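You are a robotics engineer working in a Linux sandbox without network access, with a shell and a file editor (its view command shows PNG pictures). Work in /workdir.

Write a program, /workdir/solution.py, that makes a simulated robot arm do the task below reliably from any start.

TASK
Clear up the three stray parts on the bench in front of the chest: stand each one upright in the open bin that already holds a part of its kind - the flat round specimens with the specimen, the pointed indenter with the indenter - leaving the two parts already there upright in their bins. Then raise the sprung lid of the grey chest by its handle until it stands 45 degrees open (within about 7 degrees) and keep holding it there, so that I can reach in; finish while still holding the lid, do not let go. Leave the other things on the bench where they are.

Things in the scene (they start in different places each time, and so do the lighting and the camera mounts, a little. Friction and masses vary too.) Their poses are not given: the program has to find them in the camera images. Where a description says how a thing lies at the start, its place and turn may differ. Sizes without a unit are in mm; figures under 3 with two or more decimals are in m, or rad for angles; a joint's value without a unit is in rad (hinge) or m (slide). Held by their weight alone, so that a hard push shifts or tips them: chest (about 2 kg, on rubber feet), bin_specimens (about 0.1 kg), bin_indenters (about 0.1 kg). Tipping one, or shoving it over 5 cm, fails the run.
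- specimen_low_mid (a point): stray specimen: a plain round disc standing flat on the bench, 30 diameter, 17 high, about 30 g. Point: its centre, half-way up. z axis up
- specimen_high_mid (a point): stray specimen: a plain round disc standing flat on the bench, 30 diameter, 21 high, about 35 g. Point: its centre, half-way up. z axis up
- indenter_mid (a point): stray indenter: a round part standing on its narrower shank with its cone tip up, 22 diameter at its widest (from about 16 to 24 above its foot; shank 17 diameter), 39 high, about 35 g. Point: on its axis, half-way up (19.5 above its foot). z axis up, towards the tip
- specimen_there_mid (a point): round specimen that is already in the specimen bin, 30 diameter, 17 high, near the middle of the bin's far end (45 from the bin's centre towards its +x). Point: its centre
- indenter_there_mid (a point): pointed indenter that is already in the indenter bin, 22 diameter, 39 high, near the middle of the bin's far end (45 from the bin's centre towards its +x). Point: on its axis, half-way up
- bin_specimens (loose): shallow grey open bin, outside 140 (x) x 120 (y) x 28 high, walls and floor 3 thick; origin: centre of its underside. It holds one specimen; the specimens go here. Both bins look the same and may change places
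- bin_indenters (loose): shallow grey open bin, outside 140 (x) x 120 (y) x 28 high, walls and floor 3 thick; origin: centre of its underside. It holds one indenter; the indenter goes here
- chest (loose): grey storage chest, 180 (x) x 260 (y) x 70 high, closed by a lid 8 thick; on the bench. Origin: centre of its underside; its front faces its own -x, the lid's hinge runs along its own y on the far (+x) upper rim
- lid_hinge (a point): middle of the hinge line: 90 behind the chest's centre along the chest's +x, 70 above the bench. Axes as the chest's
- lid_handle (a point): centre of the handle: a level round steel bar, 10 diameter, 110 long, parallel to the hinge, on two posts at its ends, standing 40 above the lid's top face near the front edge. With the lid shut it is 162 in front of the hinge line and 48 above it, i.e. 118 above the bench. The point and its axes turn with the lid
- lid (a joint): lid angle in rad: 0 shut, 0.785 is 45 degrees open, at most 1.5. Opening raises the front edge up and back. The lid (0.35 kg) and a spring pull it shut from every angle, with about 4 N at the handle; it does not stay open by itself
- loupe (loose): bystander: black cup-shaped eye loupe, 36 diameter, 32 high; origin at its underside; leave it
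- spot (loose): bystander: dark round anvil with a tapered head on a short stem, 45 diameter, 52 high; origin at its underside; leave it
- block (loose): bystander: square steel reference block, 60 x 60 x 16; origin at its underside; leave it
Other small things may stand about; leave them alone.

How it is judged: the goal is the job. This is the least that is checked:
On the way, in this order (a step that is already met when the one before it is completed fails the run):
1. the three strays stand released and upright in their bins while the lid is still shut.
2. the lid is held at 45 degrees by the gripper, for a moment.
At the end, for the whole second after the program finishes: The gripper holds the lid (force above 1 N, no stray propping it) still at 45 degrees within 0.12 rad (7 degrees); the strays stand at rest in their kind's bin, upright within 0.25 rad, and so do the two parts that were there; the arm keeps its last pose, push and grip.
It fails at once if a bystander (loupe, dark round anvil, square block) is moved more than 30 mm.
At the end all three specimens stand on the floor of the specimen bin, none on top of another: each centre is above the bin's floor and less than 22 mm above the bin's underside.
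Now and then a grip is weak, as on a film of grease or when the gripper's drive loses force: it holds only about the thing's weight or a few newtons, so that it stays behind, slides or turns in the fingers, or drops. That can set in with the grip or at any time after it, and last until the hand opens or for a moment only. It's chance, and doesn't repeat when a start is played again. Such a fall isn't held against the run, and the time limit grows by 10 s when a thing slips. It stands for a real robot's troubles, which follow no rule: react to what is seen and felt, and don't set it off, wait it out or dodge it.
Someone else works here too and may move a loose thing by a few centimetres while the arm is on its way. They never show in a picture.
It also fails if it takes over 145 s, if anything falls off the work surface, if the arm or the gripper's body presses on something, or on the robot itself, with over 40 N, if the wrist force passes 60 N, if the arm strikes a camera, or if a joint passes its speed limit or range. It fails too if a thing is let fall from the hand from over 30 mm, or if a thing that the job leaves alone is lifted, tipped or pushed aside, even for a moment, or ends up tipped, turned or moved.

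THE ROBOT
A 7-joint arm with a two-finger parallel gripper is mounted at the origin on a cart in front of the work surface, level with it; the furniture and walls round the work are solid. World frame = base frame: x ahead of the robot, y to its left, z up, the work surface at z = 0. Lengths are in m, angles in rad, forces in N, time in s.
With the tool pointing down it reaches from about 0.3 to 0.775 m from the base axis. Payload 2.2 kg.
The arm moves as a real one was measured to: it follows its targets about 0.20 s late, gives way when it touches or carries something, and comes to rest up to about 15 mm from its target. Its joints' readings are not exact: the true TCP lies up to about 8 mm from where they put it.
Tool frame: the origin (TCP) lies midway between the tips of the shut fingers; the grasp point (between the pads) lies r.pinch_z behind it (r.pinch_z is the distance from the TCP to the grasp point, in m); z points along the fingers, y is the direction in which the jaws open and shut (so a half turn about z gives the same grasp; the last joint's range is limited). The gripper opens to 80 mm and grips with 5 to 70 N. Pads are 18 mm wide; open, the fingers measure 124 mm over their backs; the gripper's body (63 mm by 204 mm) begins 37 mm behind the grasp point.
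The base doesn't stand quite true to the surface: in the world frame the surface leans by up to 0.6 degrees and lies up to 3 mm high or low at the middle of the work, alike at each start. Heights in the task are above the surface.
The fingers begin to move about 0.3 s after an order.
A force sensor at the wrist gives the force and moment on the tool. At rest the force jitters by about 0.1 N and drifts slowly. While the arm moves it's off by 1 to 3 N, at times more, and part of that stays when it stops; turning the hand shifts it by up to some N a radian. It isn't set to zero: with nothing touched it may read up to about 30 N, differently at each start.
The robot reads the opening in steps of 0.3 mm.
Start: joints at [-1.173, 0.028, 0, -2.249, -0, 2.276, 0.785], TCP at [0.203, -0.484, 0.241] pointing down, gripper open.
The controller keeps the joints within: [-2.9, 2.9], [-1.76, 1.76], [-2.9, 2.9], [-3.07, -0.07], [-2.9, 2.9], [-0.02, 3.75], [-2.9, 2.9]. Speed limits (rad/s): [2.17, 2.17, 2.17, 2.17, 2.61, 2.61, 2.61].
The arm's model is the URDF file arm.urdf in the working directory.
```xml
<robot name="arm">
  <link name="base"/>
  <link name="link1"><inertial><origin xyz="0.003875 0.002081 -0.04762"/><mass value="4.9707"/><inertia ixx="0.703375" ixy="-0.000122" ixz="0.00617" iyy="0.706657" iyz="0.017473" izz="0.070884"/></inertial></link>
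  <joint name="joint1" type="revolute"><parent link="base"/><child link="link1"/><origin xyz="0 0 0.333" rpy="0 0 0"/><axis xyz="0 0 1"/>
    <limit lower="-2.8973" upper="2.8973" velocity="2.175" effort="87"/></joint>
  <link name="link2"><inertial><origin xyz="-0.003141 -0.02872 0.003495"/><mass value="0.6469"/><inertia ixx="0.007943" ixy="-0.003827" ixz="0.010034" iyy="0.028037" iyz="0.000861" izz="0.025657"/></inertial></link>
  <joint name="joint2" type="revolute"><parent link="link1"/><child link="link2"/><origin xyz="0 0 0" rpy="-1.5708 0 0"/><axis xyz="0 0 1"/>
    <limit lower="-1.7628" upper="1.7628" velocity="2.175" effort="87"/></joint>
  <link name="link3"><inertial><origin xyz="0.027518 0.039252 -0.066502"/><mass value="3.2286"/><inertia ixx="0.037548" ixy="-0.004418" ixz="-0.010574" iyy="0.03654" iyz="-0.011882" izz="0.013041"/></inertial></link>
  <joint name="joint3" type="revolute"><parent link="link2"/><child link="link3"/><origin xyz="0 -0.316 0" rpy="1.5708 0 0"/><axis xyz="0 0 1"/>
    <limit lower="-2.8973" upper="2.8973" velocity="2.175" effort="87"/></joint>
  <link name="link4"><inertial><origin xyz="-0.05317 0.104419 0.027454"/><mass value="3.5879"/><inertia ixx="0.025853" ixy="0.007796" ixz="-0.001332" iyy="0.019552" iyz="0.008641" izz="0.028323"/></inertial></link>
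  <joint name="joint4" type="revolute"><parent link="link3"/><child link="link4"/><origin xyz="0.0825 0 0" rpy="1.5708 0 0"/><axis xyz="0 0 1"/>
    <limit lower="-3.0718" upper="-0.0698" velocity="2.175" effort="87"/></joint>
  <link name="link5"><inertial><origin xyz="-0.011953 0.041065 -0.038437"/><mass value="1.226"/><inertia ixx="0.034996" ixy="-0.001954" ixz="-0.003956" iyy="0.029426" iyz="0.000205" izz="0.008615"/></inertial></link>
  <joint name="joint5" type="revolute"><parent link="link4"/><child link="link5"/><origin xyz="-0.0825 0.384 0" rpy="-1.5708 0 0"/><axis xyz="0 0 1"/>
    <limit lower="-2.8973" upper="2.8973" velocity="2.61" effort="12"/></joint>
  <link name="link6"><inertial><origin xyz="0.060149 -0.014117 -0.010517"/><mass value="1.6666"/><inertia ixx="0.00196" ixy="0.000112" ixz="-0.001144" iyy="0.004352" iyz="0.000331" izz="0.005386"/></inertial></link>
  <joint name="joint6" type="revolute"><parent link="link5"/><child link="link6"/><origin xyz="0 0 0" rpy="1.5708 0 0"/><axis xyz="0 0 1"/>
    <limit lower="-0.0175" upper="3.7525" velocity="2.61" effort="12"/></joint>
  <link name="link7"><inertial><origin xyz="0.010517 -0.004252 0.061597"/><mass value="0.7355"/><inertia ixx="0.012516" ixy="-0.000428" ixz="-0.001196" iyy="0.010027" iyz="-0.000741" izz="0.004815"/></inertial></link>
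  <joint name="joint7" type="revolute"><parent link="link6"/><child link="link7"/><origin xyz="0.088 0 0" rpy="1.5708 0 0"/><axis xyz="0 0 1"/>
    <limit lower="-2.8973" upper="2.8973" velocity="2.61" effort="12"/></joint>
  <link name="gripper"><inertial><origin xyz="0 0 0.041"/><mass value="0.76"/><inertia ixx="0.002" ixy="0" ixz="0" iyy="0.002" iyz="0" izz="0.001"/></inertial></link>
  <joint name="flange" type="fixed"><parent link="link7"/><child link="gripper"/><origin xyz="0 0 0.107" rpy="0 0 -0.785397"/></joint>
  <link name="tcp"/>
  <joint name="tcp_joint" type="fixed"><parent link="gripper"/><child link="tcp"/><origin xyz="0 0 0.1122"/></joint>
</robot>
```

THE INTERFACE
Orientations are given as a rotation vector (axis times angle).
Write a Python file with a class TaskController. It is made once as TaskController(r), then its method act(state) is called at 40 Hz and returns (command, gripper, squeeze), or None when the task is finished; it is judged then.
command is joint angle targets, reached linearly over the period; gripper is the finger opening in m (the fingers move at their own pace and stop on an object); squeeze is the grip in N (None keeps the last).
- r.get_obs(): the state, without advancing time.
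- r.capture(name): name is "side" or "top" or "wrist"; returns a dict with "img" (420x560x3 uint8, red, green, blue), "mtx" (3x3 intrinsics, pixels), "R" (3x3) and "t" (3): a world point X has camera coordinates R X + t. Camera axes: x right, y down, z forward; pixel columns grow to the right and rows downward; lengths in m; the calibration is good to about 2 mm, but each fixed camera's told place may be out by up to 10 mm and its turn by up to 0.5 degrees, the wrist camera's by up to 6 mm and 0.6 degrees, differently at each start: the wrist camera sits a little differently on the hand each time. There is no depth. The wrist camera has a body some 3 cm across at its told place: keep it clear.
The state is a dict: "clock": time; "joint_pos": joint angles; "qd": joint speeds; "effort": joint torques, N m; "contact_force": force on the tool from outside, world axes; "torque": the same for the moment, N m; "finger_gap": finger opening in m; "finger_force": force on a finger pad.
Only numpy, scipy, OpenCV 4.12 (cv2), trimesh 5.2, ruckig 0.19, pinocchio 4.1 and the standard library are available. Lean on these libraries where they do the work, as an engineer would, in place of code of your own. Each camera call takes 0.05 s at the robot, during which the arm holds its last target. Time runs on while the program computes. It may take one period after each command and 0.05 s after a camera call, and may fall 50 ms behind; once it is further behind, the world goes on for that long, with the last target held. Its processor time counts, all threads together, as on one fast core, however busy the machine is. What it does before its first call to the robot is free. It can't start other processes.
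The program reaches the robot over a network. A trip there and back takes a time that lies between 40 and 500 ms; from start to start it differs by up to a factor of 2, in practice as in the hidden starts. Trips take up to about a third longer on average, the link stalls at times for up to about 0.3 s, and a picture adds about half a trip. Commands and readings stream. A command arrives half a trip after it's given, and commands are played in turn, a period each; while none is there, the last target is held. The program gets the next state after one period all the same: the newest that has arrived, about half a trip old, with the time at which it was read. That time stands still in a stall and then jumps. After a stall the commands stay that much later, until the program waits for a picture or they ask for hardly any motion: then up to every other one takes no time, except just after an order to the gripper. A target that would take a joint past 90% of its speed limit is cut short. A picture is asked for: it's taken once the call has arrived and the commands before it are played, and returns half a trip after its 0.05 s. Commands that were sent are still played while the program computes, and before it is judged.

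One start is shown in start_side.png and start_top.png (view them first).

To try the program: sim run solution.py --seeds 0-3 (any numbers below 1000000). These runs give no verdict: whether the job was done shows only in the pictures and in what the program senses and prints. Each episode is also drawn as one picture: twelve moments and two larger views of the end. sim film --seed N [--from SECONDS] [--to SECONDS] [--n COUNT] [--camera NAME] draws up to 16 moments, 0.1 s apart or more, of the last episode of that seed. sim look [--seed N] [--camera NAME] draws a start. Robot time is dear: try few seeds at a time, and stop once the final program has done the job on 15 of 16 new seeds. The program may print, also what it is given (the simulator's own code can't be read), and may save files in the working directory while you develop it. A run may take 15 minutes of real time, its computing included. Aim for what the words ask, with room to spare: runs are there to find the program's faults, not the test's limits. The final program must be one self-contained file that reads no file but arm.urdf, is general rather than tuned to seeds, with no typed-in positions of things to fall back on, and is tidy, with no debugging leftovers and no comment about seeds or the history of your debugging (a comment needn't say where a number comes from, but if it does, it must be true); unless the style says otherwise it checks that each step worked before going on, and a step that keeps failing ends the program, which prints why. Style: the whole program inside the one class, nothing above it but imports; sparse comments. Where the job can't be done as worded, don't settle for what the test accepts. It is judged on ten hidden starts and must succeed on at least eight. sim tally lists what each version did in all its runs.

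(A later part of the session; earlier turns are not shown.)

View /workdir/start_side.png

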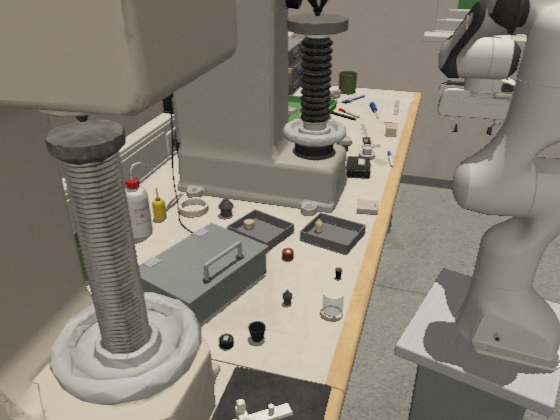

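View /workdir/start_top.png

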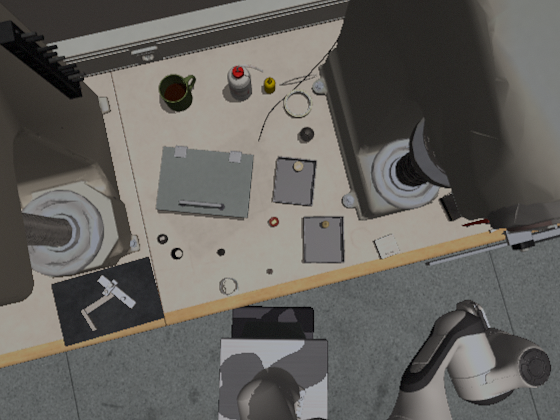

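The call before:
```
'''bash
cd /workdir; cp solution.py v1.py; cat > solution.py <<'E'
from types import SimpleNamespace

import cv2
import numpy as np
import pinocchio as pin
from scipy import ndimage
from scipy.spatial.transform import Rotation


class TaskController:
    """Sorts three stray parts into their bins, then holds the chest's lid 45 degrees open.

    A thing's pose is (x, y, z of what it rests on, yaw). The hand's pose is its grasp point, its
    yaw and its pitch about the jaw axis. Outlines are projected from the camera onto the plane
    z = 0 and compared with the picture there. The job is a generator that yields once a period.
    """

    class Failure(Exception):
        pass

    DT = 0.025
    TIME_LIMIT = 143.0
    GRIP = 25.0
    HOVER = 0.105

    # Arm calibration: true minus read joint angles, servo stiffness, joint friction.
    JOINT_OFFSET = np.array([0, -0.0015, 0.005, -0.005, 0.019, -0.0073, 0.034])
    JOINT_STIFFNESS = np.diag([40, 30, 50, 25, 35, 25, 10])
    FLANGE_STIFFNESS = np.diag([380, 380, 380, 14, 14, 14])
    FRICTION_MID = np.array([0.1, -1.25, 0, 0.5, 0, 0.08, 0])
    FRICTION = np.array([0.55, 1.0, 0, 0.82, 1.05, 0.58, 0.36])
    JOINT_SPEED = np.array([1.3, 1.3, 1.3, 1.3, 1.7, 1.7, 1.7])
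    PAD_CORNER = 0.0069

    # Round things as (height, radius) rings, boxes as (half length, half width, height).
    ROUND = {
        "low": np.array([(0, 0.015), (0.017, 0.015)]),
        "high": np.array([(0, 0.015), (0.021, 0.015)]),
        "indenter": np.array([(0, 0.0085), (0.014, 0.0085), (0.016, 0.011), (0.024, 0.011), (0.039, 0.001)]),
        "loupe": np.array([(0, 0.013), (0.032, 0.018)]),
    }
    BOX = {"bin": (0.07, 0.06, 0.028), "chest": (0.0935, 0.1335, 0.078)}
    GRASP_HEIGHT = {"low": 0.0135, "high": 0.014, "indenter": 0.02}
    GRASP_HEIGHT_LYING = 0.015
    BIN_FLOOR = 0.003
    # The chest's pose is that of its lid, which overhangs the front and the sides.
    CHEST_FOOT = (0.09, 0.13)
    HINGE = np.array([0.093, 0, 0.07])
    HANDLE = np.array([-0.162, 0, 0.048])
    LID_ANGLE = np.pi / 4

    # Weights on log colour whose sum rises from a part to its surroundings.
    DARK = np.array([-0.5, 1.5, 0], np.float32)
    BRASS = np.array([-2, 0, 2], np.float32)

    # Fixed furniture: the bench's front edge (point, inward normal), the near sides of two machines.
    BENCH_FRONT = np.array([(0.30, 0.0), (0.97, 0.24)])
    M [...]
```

View /workdir/a.png

```text
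67 cannot find both bins
[0.     0.3733 0.547  0.7821 0.6184] [119.       0.4991   0.9415   0.9914   0.9952]
[ 96. 117.  25.  68.  86.  33.   7. 114.  92. 100. 118. 102. 117.  86.  60. 110.  97.  20.  28. 104.  74.  11. 102.  44. 113.  24.  35.  95.  54.
  68.]
```

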